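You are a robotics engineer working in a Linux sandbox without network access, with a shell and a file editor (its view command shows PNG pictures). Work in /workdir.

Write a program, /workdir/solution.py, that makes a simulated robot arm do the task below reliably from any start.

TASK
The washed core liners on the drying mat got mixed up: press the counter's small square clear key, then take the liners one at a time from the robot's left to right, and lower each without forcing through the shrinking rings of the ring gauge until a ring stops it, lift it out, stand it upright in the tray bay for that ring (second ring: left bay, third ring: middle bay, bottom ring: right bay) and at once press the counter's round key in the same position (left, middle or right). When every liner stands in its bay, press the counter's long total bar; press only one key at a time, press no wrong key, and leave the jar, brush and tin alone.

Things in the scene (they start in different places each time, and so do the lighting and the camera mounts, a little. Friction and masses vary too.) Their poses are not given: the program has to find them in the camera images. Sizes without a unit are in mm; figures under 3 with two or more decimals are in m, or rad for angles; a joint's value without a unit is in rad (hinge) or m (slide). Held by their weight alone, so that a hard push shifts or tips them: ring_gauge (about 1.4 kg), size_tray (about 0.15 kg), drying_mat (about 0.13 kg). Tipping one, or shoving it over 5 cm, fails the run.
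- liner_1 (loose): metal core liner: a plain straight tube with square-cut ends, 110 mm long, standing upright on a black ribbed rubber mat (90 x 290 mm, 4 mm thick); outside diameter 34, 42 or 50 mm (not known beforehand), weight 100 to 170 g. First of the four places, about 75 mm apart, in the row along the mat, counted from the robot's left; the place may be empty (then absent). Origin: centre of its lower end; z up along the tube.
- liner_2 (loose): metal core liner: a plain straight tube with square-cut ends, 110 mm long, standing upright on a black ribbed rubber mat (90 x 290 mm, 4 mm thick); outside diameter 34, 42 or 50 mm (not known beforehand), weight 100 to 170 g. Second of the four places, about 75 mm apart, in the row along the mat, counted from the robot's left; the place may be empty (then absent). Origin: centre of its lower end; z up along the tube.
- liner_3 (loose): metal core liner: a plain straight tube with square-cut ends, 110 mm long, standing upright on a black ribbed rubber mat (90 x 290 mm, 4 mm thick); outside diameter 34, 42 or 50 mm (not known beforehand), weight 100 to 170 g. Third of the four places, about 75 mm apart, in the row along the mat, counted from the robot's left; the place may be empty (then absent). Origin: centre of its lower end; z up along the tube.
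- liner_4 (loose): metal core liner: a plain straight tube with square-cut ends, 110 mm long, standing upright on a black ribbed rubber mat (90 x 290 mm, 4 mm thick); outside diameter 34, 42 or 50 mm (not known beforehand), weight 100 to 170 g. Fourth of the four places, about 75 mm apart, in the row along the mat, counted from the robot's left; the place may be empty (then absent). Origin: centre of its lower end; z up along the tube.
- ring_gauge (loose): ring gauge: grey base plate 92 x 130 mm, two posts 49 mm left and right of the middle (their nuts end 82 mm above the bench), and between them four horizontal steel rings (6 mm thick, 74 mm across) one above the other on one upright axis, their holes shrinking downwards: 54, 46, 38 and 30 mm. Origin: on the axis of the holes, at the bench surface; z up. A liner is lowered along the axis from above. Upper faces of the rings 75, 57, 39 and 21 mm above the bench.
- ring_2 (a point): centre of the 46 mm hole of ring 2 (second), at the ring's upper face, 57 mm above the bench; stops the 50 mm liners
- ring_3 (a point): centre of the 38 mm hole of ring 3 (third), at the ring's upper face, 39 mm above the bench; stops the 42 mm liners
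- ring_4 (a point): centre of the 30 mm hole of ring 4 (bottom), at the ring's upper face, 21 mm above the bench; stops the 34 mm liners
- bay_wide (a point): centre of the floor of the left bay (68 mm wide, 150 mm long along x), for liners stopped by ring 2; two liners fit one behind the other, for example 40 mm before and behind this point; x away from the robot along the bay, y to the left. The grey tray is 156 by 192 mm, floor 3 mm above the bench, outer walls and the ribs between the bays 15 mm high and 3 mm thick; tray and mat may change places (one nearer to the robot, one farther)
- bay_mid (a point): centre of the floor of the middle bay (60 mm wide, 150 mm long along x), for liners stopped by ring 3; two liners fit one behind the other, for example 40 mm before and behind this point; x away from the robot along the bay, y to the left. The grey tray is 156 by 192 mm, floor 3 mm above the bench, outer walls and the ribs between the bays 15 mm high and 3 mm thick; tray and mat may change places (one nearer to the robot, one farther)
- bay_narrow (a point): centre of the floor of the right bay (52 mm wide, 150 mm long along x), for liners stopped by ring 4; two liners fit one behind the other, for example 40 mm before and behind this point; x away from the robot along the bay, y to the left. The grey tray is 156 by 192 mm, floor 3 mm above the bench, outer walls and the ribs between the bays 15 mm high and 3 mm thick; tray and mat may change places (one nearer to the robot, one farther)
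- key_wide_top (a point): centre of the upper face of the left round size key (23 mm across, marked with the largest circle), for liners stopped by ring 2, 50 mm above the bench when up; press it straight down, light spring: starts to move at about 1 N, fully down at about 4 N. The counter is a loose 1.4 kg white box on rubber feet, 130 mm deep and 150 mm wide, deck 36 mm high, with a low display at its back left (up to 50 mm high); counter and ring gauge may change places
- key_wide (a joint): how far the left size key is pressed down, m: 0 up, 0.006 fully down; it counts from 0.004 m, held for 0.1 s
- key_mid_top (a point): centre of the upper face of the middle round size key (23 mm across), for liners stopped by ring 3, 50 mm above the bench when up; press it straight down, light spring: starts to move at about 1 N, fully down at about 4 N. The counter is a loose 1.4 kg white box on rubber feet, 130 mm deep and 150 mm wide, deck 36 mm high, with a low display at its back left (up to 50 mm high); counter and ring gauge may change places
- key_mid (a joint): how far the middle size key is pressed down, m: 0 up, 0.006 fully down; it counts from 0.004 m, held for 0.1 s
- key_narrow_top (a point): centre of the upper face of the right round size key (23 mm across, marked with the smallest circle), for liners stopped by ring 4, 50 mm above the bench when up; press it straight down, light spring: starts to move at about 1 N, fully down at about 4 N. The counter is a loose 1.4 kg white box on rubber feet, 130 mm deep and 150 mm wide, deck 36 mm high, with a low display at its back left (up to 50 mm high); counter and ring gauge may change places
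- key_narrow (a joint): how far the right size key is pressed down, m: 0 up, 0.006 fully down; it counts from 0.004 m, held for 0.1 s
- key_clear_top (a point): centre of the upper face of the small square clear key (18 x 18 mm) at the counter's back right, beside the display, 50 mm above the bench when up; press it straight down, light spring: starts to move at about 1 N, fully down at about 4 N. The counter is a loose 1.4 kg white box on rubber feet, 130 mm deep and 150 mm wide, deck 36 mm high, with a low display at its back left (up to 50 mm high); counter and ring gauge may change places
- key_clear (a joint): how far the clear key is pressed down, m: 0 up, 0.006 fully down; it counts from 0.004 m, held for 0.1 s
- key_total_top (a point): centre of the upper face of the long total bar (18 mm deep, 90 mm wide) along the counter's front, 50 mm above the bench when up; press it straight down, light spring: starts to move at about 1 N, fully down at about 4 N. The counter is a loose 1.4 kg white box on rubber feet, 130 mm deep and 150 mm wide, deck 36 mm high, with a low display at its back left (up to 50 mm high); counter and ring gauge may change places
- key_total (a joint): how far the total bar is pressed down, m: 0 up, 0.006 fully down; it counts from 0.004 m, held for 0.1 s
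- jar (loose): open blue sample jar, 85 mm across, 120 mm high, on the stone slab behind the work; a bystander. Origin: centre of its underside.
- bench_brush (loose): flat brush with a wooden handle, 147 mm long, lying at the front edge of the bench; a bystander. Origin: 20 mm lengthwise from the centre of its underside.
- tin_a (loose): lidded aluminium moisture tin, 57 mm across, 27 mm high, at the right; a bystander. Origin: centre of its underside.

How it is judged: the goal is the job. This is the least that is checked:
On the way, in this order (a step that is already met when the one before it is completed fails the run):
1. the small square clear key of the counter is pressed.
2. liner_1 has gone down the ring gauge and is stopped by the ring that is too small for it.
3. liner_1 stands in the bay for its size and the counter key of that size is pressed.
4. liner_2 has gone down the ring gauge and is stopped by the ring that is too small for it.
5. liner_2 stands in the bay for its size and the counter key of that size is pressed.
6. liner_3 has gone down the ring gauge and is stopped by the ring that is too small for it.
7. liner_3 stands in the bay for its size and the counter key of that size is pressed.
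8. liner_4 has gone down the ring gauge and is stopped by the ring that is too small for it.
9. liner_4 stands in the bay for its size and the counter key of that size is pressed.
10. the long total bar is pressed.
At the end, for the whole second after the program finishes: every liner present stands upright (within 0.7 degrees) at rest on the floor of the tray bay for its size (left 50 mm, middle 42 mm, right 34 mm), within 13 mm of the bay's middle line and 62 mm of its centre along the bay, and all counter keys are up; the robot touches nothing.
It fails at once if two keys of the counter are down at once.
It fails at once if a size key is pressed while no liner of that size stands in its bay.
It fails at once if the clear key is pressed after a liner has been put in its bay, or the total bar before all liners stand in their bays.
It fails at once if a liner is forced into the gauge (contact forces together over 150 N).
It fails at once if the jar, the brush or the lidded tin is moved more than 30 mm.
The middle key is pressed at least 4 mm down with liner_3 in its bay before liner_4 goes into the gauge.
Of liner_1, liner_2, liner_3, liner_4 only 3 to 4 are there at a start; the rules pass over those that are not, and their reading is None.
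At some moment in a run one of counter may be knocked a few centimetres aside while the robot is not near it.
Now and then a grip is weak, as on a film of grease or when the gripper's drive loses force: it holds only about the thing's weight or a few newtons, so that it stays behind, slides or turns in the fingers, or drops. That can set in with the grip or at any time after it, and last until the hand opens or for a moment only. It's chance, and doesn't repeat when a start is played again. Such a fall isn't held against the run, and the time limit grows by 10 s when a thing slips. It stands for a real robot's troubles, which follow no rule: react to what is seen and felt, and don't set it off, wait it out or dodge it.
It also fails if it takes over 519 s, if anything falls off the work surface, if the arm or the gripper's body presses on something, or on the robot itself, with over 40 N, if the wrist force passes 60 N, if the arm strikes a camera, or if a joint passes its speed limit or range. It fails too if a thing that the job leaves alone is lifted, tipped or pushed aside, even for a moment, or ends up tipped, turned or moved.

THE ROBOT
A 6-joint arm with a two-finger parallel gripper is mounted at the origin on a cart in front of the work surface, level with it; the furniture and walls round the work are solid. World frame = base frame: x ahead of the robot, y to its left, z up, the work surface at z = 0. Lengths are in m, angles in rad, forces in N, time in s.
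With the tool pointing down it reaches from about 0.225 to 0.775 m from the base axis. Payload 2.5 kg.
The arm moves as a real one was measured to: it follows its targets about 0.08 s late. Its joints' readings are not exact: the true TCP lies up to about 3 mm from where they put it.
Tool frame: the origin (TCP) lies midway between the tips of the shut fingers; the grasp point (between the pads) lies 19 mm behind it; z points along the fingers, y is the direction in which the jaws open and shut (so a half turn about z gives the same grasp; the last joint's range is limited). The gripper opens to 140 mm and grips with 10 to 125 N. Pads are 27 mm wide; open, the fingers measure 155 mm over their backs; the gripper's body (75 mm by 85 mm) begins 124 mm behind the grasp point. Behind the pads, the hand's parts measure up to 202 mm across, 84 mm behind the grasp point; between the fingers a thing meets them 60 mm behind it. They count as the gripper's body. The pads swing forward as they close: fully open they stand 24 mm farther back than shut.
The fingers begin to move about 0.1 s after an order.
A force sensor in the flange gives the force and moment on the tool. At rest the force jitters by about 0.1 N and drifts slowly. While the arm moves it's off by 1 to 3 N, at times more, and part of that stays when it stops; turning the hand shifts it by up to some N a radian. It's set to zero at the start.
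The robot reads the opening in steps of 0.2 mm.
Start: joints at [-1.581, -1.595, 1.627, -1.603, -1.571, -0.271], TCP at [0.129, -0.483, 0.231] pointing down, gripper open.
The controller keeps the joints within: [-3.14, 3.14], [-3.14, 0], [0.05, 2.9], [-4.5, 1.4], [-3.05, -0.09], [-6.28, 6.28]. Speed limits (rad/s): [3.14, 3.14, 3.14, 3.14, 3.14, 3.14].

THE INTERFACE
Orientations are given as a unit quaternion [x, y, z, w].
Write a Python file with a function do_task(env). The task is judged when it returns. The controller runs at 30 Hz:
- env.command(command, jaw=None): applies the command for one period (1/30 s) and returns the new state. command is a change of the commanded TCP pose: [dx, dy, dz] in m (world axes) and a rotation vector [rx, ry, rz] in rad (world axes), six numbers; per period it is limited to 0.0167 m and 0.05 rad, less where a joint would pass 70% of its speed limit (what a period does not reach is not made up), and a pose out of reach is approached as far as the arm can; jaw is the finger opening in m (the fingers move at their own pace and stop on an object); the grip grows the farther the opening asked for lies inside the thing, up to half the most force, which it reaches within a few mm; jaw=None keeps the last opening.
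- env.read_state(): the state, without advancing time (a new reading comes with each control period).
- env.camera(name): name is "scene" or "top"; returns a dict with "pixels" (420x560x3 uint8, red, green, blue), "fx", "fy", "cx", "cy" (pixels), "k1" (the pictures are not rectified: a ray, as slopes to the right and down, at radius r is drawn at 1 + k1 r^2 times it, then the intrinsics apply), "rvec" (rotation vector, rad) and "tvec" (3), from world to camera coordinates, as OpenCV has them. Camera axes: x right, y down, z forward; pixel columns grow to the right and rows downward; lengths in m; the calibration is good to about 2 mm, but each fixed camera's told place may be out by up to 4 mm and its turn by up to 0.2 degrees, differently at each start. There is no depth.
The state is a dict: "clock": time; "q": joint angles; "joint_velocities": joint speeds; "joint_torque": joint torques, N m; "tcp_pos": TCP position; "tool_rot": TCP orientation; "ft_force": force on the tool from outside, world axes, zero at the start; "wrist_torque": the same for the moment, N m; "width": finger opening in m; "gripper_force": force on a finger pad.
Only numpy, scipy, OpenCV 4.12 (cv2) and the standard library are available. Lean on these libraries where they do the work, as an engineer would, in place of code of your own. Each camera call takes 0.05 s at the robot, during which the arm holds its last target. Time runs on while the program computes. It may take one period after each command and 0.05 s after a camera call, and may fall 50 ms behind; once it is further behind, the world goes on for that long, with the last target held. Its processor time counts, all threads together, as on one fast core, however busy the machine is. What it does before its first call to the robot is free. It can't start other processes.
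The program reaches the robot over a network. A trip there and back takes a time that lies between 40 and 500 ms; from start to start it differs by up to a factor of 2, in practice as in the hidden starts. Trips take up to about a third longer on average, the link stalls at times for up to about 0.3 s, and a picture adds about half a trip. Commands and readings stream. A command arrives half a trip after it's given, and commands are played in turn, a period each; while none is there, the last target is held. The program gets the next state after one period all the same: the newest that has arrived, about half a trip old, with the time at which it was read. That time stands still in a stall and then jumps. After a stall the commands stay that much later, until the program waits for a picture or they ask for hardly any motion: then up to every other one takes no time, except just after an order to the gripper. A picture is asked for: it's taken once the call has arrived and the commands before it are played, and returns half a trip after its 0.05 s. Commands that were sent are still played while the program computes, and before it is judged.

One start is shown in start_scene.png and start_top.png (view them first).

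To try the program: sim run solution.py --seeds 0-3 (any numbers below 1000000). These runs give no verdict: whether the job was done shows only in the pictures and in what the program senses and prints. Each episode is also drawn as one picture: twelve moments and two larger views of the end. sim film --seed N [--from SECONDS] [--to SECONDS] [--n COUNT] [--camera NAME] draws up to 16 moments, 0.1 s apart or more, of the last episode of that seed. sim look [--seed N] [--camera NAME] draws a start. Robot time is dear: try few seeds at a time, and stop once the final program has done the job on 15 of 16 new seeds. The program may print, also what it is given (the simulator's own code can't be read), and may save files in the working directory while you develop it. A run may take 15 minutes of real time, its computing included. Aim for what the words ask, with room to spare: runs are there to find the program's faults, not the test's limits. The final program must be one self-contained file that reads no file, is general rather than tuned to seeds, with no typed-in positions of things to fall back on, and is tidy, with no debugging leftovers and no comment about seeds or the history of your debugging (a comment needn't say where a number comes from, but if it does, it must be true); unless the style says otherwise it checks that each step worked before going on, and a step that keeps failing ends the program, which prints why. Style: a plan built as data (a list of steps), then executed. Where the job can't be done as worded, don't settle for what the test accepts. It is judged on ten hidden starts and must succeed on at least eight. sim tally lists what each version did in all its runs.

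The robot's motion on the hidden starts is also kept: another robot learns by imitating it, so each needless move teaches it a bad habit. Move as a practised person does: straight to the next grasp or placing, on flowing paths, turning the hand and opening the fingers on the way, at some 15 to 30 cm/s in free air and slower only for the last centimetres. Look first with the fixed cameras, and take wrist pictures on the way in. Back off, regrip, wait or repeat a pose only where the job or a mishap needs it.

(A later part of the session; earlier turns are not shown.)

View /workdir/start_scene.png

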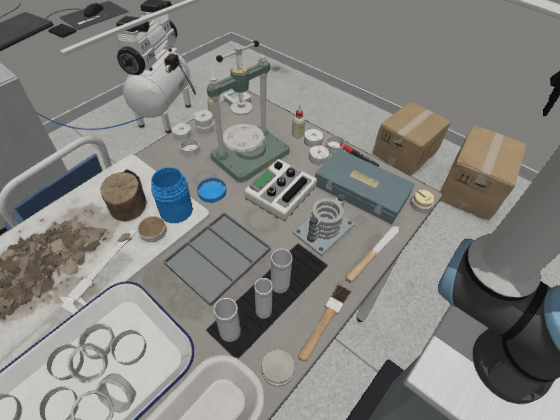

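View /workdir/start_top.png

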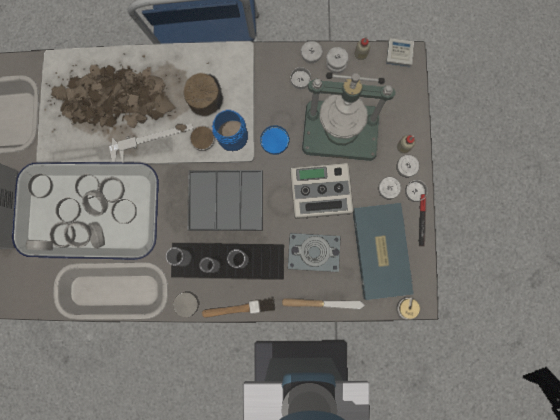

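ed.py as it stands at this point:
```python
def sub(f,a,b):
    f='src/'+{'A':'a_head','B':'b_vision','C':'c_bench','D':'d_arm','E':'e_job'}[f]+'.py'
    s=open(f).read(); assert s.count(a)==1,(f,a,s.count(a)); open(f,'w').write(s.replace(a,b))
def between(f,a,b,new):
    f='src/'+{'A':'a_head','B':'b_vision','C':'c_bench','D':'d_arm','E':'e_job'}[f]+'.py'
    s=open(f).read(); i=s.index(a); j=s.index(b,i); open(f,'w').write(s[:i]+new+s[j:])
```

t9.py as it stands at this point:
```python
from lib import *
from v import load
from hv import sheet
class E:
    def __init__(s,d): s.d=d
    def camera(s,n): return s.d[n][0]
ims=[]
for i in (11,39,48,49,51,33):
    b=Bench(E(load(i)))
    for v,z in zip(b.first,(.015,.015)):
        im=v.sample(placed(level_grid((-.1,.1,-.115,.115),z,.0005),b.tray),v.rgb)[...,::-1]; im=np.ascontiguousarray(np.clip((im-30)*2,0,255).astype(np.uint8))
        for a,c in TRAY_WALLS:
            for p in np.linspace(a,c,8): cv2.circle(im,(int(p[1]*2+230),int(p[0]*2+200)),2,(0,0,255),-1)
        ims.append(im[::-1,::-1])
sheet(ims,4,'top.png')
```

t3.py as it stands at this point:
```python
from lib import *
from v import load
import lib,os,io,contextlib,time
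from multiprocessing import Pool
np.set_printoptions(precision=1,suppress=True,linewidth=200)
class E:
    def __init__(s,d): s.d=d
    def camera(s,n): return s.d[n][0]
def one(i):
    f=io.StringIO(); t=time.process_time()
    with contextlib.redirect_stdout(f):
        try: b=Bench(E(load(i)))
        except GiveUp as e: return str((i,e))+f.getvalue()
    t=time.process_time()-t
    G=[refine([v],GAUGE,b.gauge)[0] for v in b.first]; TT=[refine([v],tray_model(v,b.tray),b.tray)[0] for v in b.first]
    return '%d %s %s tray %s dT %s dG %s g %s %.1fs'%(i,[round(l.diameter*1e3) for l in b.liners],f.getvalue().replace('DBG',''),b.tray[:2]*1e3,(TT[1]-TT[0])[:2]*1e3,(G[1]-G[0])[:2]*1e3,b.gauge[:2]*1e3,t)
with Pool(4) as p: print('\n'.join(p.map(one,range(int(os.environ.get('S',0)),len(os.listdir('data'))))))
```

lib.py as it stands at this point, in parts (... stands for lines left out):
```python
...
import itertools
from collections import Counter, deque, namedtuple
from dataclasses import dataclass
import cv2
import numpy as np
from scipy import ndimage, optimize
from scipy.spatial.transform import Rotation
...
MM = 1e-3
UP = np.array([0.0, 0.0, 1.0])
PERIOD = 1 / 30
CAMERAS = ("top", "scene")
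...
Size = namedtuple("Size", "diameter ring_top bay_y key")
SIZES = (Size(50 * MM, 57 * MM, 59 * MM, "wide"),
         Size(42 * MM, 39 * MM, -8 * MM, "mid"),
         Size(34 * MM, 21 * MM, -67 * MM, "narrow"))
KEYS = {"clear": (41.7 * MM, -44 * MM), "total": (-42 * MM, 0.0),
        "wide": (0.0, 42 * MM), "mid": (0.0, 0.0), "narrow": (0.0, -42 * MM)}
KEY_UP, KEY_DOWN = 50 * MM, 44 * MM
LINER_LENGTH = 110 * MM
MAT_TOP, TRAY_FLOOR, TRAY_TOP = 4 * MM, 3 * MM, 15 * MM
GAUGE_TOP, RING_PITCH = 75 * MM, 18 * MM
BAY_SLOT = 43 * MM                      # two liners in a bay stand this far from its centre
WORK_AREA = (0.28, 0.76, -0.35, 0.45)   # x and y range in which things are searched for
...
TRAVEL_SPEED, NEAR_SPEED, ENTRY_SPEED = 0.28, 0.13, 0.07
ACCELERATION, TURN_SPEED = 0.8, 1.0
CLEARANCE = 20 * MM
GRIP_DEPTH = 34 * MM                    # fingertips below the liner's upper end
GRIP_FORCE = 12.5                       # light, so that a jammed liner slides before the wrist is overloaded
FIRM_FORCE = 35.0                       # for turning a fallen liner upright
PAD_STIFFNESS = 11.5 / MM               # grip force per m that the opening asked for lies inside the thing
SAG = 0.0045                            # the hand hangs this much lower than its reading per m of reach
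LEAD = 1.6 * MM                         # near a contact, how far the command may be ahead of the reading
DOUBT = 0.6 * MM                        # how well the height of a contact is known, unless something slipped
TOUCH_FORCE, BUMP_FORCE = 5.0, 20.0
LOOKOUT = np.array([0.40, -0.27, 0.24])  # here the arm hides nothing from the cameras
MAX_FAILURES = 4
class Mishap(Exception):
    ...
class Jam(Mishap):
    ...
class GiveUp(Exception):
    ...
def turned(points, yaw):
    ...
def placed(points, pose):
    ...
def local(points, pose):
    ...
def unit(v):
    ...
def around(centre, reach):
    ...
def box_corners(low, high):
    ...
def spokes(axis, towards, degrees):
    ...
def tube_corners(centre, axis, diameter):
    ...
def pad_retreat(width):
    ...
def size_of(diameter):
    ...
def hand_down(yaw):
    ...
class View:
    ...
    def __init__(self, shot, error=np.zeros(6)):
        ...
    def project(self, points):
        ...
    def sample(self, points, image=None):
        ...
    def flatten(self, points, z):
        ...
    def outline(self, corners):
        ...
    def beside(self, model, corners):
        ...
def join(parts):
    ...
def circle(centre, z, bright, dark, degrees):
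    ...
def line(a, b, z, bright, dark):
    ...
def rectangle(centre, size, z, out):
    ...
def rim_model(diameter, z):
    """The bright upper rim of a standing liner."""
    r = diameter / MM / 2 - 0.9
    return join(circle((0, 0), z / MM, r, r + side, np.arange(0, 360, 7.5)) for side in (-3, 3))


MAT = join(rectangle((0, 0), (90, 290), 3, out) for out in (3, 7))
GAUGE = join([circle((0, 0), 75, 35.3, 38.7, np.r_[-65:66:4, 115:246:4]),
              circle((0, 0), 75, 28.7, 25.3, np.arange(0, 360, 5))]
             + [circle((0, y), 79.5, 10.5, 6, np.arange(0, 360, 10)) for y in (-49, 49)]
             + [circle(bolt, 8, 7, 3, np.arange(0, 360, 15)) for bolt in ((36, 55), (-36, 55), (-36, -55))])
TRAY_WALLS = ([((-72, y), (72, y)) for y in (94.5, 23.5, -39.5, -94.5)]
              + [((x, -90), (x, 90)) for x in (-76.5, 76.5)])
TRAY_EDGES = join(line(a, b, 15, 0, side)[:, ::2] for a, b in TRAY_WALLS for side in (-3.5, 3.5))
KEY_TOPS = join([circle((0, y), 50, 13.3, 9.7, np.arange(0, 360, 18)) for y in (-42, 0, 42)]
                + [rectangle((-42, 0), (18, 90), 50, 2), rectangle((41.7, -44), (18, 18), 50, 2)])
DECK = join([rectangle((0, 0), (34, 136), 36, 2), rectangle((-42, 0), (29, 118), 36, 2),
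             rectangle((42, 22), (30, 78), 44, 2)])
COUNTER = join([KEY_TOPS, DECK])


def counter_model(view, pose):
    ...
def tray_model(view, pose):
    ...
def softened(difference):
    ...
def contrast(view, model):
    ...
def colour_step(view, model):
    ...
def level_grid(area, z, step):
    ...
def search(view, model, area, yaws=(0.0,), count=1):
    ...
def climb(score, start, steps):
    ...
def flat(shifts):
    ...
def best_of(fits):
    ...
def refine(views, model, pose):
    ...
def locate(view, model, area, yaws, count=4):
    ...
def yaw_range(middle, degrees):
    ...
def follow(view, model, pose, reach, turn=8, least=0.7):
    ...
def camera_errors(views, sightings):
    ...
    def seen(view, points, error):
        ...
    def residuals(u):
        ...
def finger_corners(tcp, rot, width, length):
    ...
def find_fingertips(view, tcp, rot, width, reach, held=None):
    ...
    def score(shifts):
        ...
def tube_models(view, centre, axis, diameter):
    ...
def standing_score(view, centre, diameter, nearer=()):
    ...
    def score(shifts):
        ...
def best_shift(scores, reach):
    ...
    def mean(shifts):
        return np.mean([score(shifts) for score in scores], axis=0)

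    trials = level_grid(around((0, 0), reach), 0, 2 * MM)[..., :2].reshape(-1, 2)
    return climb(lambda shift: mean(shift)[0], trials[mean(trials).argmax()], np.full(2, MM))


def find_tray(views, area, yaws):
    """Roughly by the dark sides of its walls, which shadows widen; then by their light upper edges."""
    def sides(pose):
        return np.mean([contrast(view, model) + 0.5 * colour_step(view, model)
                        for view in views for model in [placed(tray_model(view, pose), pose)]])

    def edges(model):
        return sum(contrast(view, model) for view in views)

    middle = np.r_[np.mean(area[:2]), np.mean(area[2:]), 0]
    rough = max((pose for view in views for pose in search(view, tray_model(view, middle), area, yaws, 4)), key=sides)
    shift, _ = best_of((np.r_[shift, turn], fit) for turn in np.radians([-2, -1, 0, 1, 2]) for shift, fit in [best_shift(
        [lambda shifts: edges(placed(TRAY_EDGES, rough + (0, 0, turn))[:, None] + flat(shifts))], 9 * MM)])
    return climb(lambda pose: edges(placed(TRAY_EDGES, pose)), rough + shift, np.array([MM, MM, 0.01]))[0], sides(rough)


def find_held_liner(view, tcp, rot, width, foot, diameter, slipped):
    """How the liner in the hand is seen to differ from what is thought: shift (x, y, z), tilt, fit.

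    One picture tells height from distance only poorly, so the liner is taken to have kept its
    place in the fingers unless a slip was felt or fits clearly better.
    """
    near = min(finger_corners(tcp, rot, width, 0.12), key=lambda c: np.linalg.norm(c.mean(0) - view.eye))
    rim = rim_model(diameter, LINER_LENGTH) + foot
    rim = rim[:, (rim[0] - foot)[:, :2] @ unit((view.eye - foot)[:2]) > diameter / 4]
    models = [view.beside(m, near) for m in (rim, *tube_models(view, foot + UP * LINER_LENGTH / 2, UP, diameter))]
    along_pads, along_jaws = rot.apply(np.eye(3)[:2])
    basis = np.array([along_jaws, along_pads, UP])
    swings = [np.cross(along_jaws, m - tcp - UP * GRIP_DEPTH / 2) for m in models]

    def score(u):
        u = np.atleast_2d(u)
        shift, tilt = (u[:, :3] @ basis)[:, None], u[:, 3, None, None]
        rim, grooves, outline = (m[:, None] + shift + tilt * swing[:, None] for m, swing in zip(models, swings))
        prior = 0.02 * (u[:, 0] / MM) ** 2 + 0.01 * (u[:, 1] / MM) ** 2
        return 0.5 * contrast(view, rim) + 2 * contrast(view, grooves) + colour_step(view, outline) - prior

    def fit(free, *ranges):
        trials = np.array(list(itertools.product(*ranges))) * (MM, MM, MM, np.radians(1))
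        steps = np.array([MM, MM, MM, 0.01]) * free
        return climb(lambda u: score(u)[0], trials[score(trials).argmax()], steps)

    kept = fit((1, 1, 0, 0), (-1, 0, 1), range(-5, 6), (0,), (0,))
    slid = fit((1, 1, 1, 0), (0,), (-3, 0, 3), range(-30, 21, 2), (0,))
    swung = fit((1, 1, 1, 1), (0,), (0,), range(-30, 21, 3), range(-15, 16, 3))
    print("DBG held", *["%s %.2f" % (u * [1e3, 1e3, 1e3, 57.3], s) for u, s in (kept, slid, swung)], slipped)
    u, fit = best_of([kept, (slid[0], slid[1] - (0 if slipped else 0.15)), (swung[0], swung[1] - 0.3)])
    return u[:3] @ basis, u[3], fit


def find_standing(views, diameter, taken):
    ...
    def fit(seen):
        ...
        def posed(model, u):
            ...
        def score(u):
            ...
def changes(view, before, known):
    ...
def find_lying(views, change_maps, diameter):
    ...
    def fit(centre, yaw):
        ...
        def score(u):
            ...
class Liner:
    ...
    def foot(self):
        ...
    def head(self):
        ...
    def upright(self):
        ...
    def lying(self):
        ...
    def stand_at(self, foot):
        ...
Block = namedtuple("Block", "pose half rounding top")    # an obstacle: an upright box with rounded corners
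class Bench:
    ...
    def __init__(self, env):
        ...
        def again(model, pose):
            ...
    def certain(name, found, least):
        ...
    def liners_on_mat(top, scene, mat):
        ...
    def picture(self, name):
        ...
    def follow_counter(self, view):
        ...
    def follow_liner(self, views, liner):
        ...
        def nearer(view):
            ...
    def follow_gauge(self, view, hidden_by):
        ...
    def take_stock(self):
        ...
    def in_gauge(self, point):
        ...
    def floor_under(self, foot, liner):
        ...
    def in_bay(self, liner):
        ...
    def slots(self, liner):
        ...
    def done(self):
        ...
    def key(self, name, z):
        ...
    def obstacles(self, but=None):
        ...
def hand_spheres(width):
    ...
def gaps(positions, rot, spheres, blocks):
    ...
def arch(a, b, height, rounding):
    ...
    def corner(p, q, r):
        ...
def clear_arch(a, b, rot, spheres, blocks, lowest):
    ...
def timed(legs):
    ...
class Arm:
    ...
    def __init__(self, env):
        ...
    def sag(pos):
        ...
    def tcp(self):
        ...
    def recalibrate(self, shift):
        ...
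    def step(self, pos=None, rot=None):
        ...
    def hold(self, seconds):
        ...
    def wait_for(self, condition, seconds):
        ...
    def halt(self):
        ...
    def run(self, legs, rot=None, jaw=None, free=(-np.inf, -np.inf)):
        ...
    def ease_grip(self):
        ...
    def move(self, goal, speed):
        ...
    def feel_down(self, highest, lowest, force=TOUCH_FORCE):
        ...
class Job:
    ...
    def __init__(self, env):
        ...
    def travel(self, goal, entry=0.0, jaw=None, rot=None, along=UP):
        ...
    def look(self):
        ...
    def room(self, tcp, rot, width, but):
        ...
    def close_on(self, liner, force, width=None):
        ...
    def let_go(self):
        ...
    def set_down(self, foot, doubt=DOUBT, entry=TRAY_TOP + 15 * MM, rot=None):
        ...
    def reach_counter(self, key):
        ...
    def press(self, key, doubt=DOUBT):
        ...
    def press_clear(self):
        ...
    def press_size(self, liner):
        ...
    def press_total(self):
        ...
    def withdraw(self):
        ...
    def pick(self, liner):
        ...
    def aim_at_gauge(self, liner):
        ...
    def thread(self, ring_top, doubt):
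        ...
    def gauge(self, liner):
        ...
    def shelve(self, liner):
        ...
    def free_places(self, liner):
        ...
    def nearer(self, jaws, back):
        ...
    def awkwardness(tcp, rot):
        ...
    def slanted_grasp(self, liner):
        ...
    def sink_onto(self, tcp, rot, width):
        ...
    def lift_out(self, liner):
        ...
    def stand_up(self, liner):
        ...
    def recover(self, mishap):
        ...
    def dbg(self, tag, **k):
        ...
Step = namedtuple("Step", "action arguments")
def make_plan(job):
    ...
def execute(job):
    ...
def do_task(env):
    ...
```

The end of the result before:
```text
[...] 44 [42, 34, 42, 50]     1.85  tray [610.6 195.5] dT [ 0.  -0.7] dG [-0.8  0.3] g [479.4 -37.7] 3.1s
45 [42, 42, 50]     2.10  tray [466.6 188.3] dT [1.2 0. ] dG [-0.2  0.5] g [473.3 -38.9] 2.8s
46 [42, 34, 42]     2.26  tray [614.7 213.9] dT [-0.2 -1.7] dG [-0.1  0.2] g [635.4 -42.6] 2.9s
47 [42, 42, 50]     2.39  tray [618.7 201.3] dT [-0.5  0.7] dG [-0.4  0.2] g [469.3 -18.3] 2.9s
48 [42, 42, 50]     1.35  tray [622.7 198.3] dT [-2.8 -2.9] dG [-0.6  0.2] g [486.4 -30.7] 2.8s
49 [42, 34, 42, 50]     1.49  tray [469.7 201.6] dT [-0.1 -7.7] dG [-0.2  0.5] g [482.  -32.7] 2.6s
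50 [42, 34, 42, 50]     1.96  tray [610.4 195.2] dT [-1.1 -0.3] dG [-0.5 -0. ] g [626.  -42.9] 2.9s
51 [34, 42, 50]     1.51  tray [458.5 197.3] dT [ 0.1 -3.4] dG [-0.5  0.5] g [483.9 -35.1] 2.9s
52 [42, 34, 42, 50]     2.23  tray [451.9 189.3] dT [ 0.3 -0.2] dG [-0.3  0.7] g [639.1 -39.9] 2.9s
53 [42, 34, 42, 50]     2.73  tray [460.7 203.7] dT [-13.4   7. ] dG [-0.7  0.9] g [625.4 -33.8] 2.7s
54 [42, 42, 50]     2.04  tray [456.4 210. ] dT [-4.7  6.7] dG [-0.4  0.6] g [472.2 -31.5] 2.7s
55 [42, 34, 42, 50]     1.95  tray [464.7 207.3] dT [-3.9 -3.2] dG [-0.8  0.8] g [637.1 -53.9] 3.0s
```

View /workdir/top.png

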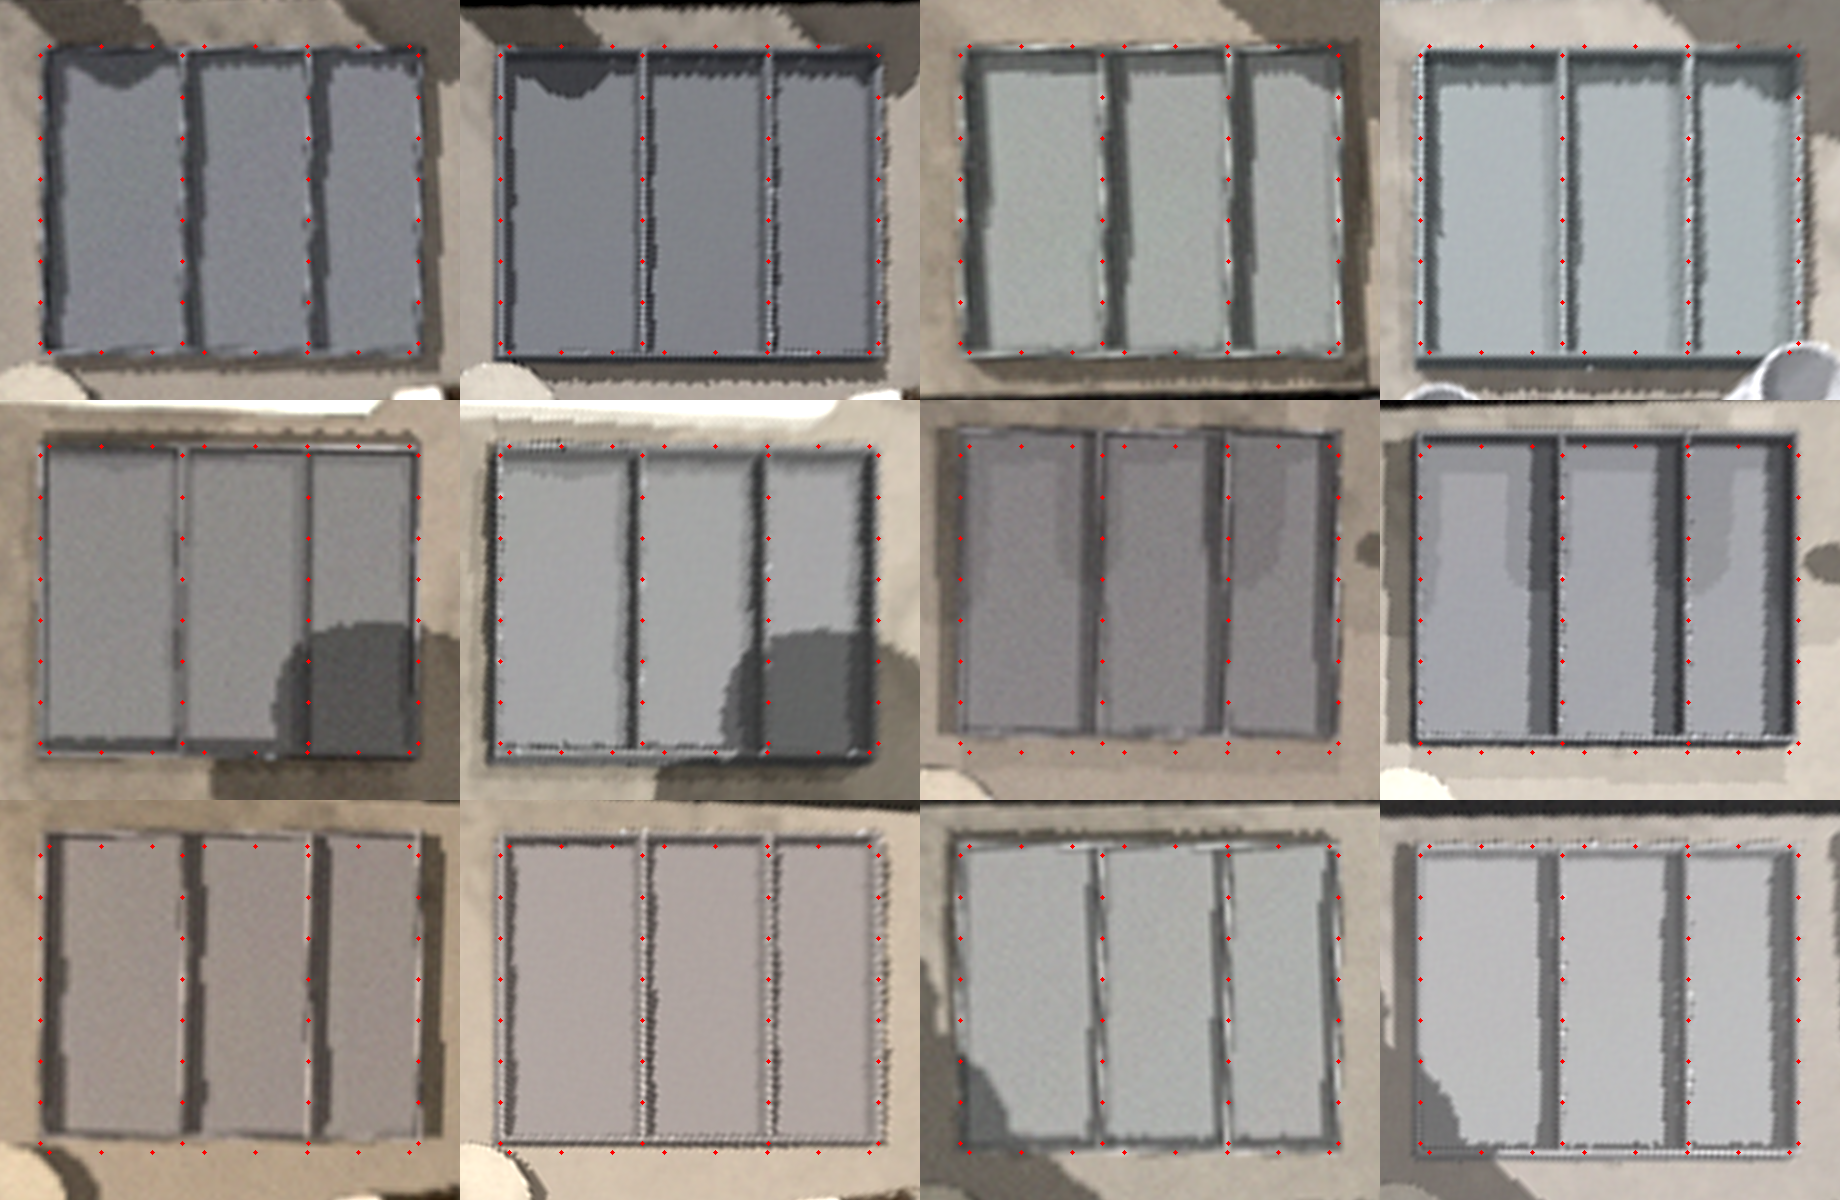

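```bash
cd /workdir; python3 - <<'E'
from ed import *
between('B','def find_tray','def find_held_liner','''def find_tray(views, area, yaws):
    """Roughly by the dark sides of its walls, which shadows widen; then by its hue, which they leave alone."""
    def walls(pose):
        models = [placed(tray_model(view, pose), pose) for view in views]
        return np.mean([contrast(view, m) + 0.5 * colour_step(view, m) for view, m in zip(views, models)])

    middle = np.r_[np.mean(area[:2]), np.mean(area[2:]), 0]
    rough = max((pose for view in views for pose in search(view, tray_model(view, middle), area, yaws, 4)), key=walls)
    corners = placed(box_corners((-78 * MM, -96 * MM, 0), (78 * MM, 96 * MM, TRAY_TOP)), rough)
    cues = []
    for view in views:
        hue = np.log(view.rgb + 10)
        hue -= hue.mean(axis=2, keepdims=True)
        bench, tray = np.median(view.sample(placed(rectangle((0, 0), (156, 192), 9, 16), rough), hue), axis=1)
        cues.append((view, local(view.outline(corners), rough), hue @ unit(bench - tray) * 400))

    def silhouette(pose):
        return sum(softened(np.subtract(*view.sample(placed(model, pose), image))).mean() for view, model, image in cues)

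    trials = rough + np.array(list(itertools.product(range(-8, 9, 2), range(-8, 9, 2), (0,)))) * MM
    pose, _ = climb(silhouette, max(trials, key=silhouette), np.array([MM, MM, 0.02]))
    print("DBG sil %.2f" % _, (pose - rough) * [1e3, 1e3, 57.3], end=" ")
    return pose, walls(rough)


''')
between('B','TRAY_EDGES','KEY_TOPS = join','')
E
cat src/[a-e]_*.py > lib.py; python3 t9.py >/dev/null; python3 t3.py | sed 's/mat.*sil/ /; s/dG.*g /g /'
```

View /workdir/top.png

```text
0 [42, 34, 42, 50]    2.21 [ 1.3 -0.7  1. ]  tray 1.98  tray [467.3 195.3] dT [-0.9  0.4] g [637.6 -35.8] 3.1s
1 [34, 42, 50]    2.19 [ 0.4 -0.6  0.6]  tray 2.58  tray [608.4 197.4] dT [-0.4 -0.3] g [624.2 -46.8] 2.8s
2 [42, 34, 42, 50]    1.84 [0.9 0.8 1.7]  tray 1.74  tray [460.9 198.8] dT [-0.2  1.4] g [480.6 -29.2] 3.0s
3 [42, 34, 42, 50]    2.42 [ 1.4 -1.4 -1.5]  tray 2.11  tray [611.4 200.6] dT [0.3 0.1] g [482.2 -31. ] 2.7s
4 [42, 34, 42]    1.79 [-0.4  0.1 -1.3]  tray 2.61  tray [607.6 198.1] dT [ 0.4 -0.3] g [640.9 -38. ] 2.7s
5 [42, 34, 42]    2.32 [-0.6  0.5  1.6]  tray 2.18  tray [471.4 200.5] dT [-0.2 -0.7] g [479.5 -18.9] 2.8s
6 [42, 42, 50]    2.37 [ 0.7 -0.9 -1.7]  tray 2.10  tray [458.7 203.1] dT [0.2 0.1] g [472.3 -29. ] 2.8s
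7 [42, 34, 42, 50]    2.17 [ 1.4  0.1 -1.6]  tray 2.30  tray [611.4 206.1] dT [-0.5 -0.1] g [629.5 -47. ] 2.7s
8 [42, 42, 50]    1.93 [ 0.5 -0.1  2. ]  tray 1.67  tray [474.5 197.9] dT [-0.3 -1.1] g [481.3 -20.6] 2.9s
9 [42, 42, 50]    2.44 [-0.5 -0.6  1.6]  tray 2.29  tray [463.5 207.4] dT [0.1 0.1] g [631.2 -49.3] 2.8s
10 [34, 42, 50]    1.63 [ 0.1 -0.2  1.5]  tray 2.65  tray [620.1 207.8] dT [0.4 0.5] g [483.4 -18.7] 2.9s
11 [42, 42, 50]    2.57 [3.  3.1 1.3]  tray 1.21  tray [453.  199.1] dT [5.  1.6] g [468.7 -37.5] 2.6s
12 [42, 34, 42, 50]    2.26 [-0.1  1.1 -1.4]  tray 2.11  tray [609.9 207.1] dT [-0.4 -0.4] g [476.6 -30. ] 3.0s
13 [42, 34, 42, 50]    1.88 [ 0.8 -0.5 -1.7]  tray 2.07  tray [606.8 207.5] dT [-0.9 -0. ] g [639.4 -47.8] 2.8s
14 [42, 34, 42, 50]    2.26 [ 0.1  0.2 -1.8]  tray 1.66  tray [618.1 204.2] dT [0.1 0.3] g [631.8 -33. ] 2.9s
15 [34, 42, 50]    2.01 [-0.3 -0.9  1.4]  tray 2.60  tray [467.7 205.1] dT [ 0.4 -0.7] g [483.3 -38.6] 2.5s
16 [42, 34, 42]    2.17 [0.9 0.5 0.3]  tray 2.33  tray [468.9 202.5] dT [0.9 0.4] g [470.6 -35.8] 2.5s
17 [34, 42, 50]    2.37 [ 0.8 -0.3 -2.1]  tray 2.17  tray [466.8 197.7] dT [0.1 0.6] g [621.3 -50.6] 2.7s
18 [42, 34, 42, 50]    2.00 [ 0.2 -0.4  0.5]  tray 2.57  tray [612.2 209.6] dT [-0.6 -0.5] g [470.1 -18.7] 2.9s
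19 [42, 34, 42, 50]    2.08 [ 1.5 -0.8 -2. ]  tray 2.31  tray [621.5 193.2] dT [0.1 0.1] g [627.6 -42.4] 2.9s
20 [42, 34, 42, 50]    1.87 [ 1.5 -0.3  1.9]  tray 1.94  tray [469.5 203.7] dT [ 0.5 -0.5] g [634.  -51.8] 2.7s
21 [42, 34, 50]    2.07 [ 1.9 -0.4  1.3]  tray 2.40  tray [469.9 197.6] dT [1.4 0.2] g [638.  -50.6] 2.6s
22 [42, 34, 42, 50]    2.03 [-0.7 -0.4  0. ]  tray 2.69  tray [469.3 209.6] dT [-0.7 -0.9] g [473.9 -31.5] 2.9s
23 [42, 42, 50]    2.20 [ 0.9  0.8 -1.4]  tray 1.59  tray [622.9 206.8] dT [-0.9  1.5] g [472. -25.] 2.7s
24 [42, 42, 50]    2.14 [ 0.  -0.4 -0.8]  tray 2.26  tray [470.  199.6] dT [-0.3  0.6] g [630.2 -44.1] 2.4s
25 [42, 42, 50]    1.90 [ 1.2  8.8 -0.1]  tray 1.76  tray [607.2 204.8] dT [-0.5  5.4] g [626.4 -42.6] 3.1s
26 [34, 42, 50]    1.81 [ 0.4 -0.8 -1. ]  tray 2.51  tray [616.4 195.2] dT [-0.1 -0.4] g [639.2 -29.7] 2.9s
27 [42, 34, 42]    2.28 [-10.7  -0.9   0.7]  tray 1.59  tray [457.3 193.1] dT [-7.2 -0.6] g [474.3 -33.5] 2.8s
28 [42, 42, 50]    2.11 [ 1.3 -0.1  1.3]  tray 1.80  tray [459.3 205.9] dT [-0.5  0.9] g [636.5 -53.4] 2.5s
29 [42, 34, 42]    2.53 [ 0.2  0.7 -0.9]  tray 2.59  tray [460.2 204.7] dT [-0.2 -0.4] g [465.8 -30.4] 2.9s
30 [42, 34, 42]    1.90 [-0.1  0.1  0.6]  tray 2.52  tray [457.9 196.1] dT [-0.4 -1.1] g [472.  -32.4] 2.7s
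31 [42, 34, 42, 50]    1.89 [ 1.3 -1.1 -1.9]  tray 2.13  tray [623.3 204.9] dT [-1.   0.3] g [639.9 -33.3] 2.9s
32 [42, 34, 42, 50]    2.03 [ 1.1 -0.6  0.6]  tray 2.52  tray [473.1 203.4] dT [ 0.2 -0.9] g [468.6 -26.5] 2.9s
33 [42, 34, 42]    1.71 [-5.2 -4.3 -0.8]  tray 1.34  tray [468.8 193.7] dT [-4.  -2.7] g [627.1 -34.2] 2.8s
34 [42, 34, 42, 50]    2.20 [ 0.3 -0.5  1.6]  tray 2.08  tray [620.3 197.5] dT [-0.1  0.5] g [470.2 -22.8] 2.9s
35 [42, 34, 42]    2.42 [ 0.8  0.9 -1.9]  tray 1.95  tray [472.8 202.9] dT [-0.3 -0.8] g [478.8 -28.6] 2.8s
36 [42, 34, 50]    2.32 [ 1.1  0.  -0.2]  tray 2.72  tray [611.1 204. ] dT [0.  0.2] g [480.4 -29.5] 2.9s
37 [34, 42, 50]    2.23 [ 1.4 -0.9 -1.2]  tray 1.67  tray [619.4 193.1] dT [-0.6  0.7] g [480.3 -35.3] 2.8s
38 [42, 34, 50]    2.32 [ 0.6 -0.4  1.3]  tray 2.30  tray [618.6 193.6] dT [ 0.8 -0.1] g [475.4 -24.2] 2.8s
39 [42, 42, 50]    2.35 [ 5.   5.2 -1.3]  tray 1.26  tray [605.  199.2] dT [1.1 8.3] g [481.6 -27.1] 2.8s
40 [42, 34, 42, 50]    2.06 [ 0.2 -0.4 -1.8]  tray 2.07  tray [470.2 197.6] dT [-0.1 -0. ] g [480.8 -36.9] 2.9s
41 [42, 34, 50]    1.75 [-0.6 -0.6  1.5]  tray 2.35  tray [625.4 195.4] dT [-0.  -0.3] g [635.1 -37. ] 2.8s
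42 [42, 34, 42, 50]    2.29 [0.4 0.5 1.4]  tray 2.09  tray [464.4 202.5] dT [-0.6  1. ] g [625.1 -40.6] 2.9s
43 [42, 42, 50]    2.10 [0.3 0.2 0.2]  tray 2.10  tray [468.3 200.2] dT [-0.3 -0.8] g [626.1 -50.2] 2.7s
44 [42, 34, 42, 50]    2.02 [-0.4  1.3 -0.5]  tray 1.85  tray [605.6 201.3] dT [ 0.  -0.8] g [479.4 -37.7] 3.0s
45 [42, 42, 50]    2.45 [ 1.8  0.  -1.8]  tray 2.10  tray [465.8 194. ] dT [1.1 0. ] g [473.3 -38.9] 2.8s
46 [42, 34, 42]    2.52 [ 2.1 -0.1  1.8]  tray 2.26  tray [614.1 205.9] dT [-0.2 -0.3] g [635.4 -42.6] 2.9s
47 [42, 42, 50]    1.94 [ 0.3 -0.  -0.5]  tray 2.39  tray [618.3 202. ] dT [-0.4  0.7] g [469.3 -18.3] 2.7s
48 [42, 42, 50]    2.38 [-1.1 -0.9  2.1]  tray 1.35  tray [622.9 199.1] dT [-2.8 -2.9] g [486.4 -30.7] 2.7s
49 [42, 34, 42, 50]    2.18 [-0.3  0.6  0.4]  tray 1.49  tray [477.7 202.6] dT [-0.2 -7.6] g [482.  -32.7] 2.8s
50 [42, 34, 42, 50]    2.34 [ 0.5 -0.7  1.6]  tray 1.96  tray [610.5 201.3] dT [-0.2 -0.2] g [626.  -42.9] 2.8s
51 [34, 42, 50]    2.00 [-0.2  6.4 -1.2]  tray 1.51  tray [465.8 196.4] dT [-0.2  2.7] g [483.9 -35.1] 2.8s
52 [42, 34, 42, 50]    2.20 [ 0.   1.  -0.6]  tray 2.23  tray [460. 195.] dT [ 0.  -0.3] g [639.1 -39.9] 2.8s
53 [42, 34, 42, 50]    2.08 [ 0.4 -0.3  0.6]  tray 2.73  tray [468.4 195.7] dT [ 0.1 -0. ] g [625.4 -33.8] 3.0s
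54 [42, 42, 50]    2.28 [ 0.6 -0.4 -1.4]  tray 2.04  tray [464.6 201.6] dT [-0.2 -0.4] g [472.2 -31.5] 2.6s
55 [42, 34, 42, 50]    2.05 [ 1.3 -0.6  1.6]  tray 1.95  tray [465.3 199.4] dT [-3.7  0.1] g [637.1 -53.9] 2.9s
```

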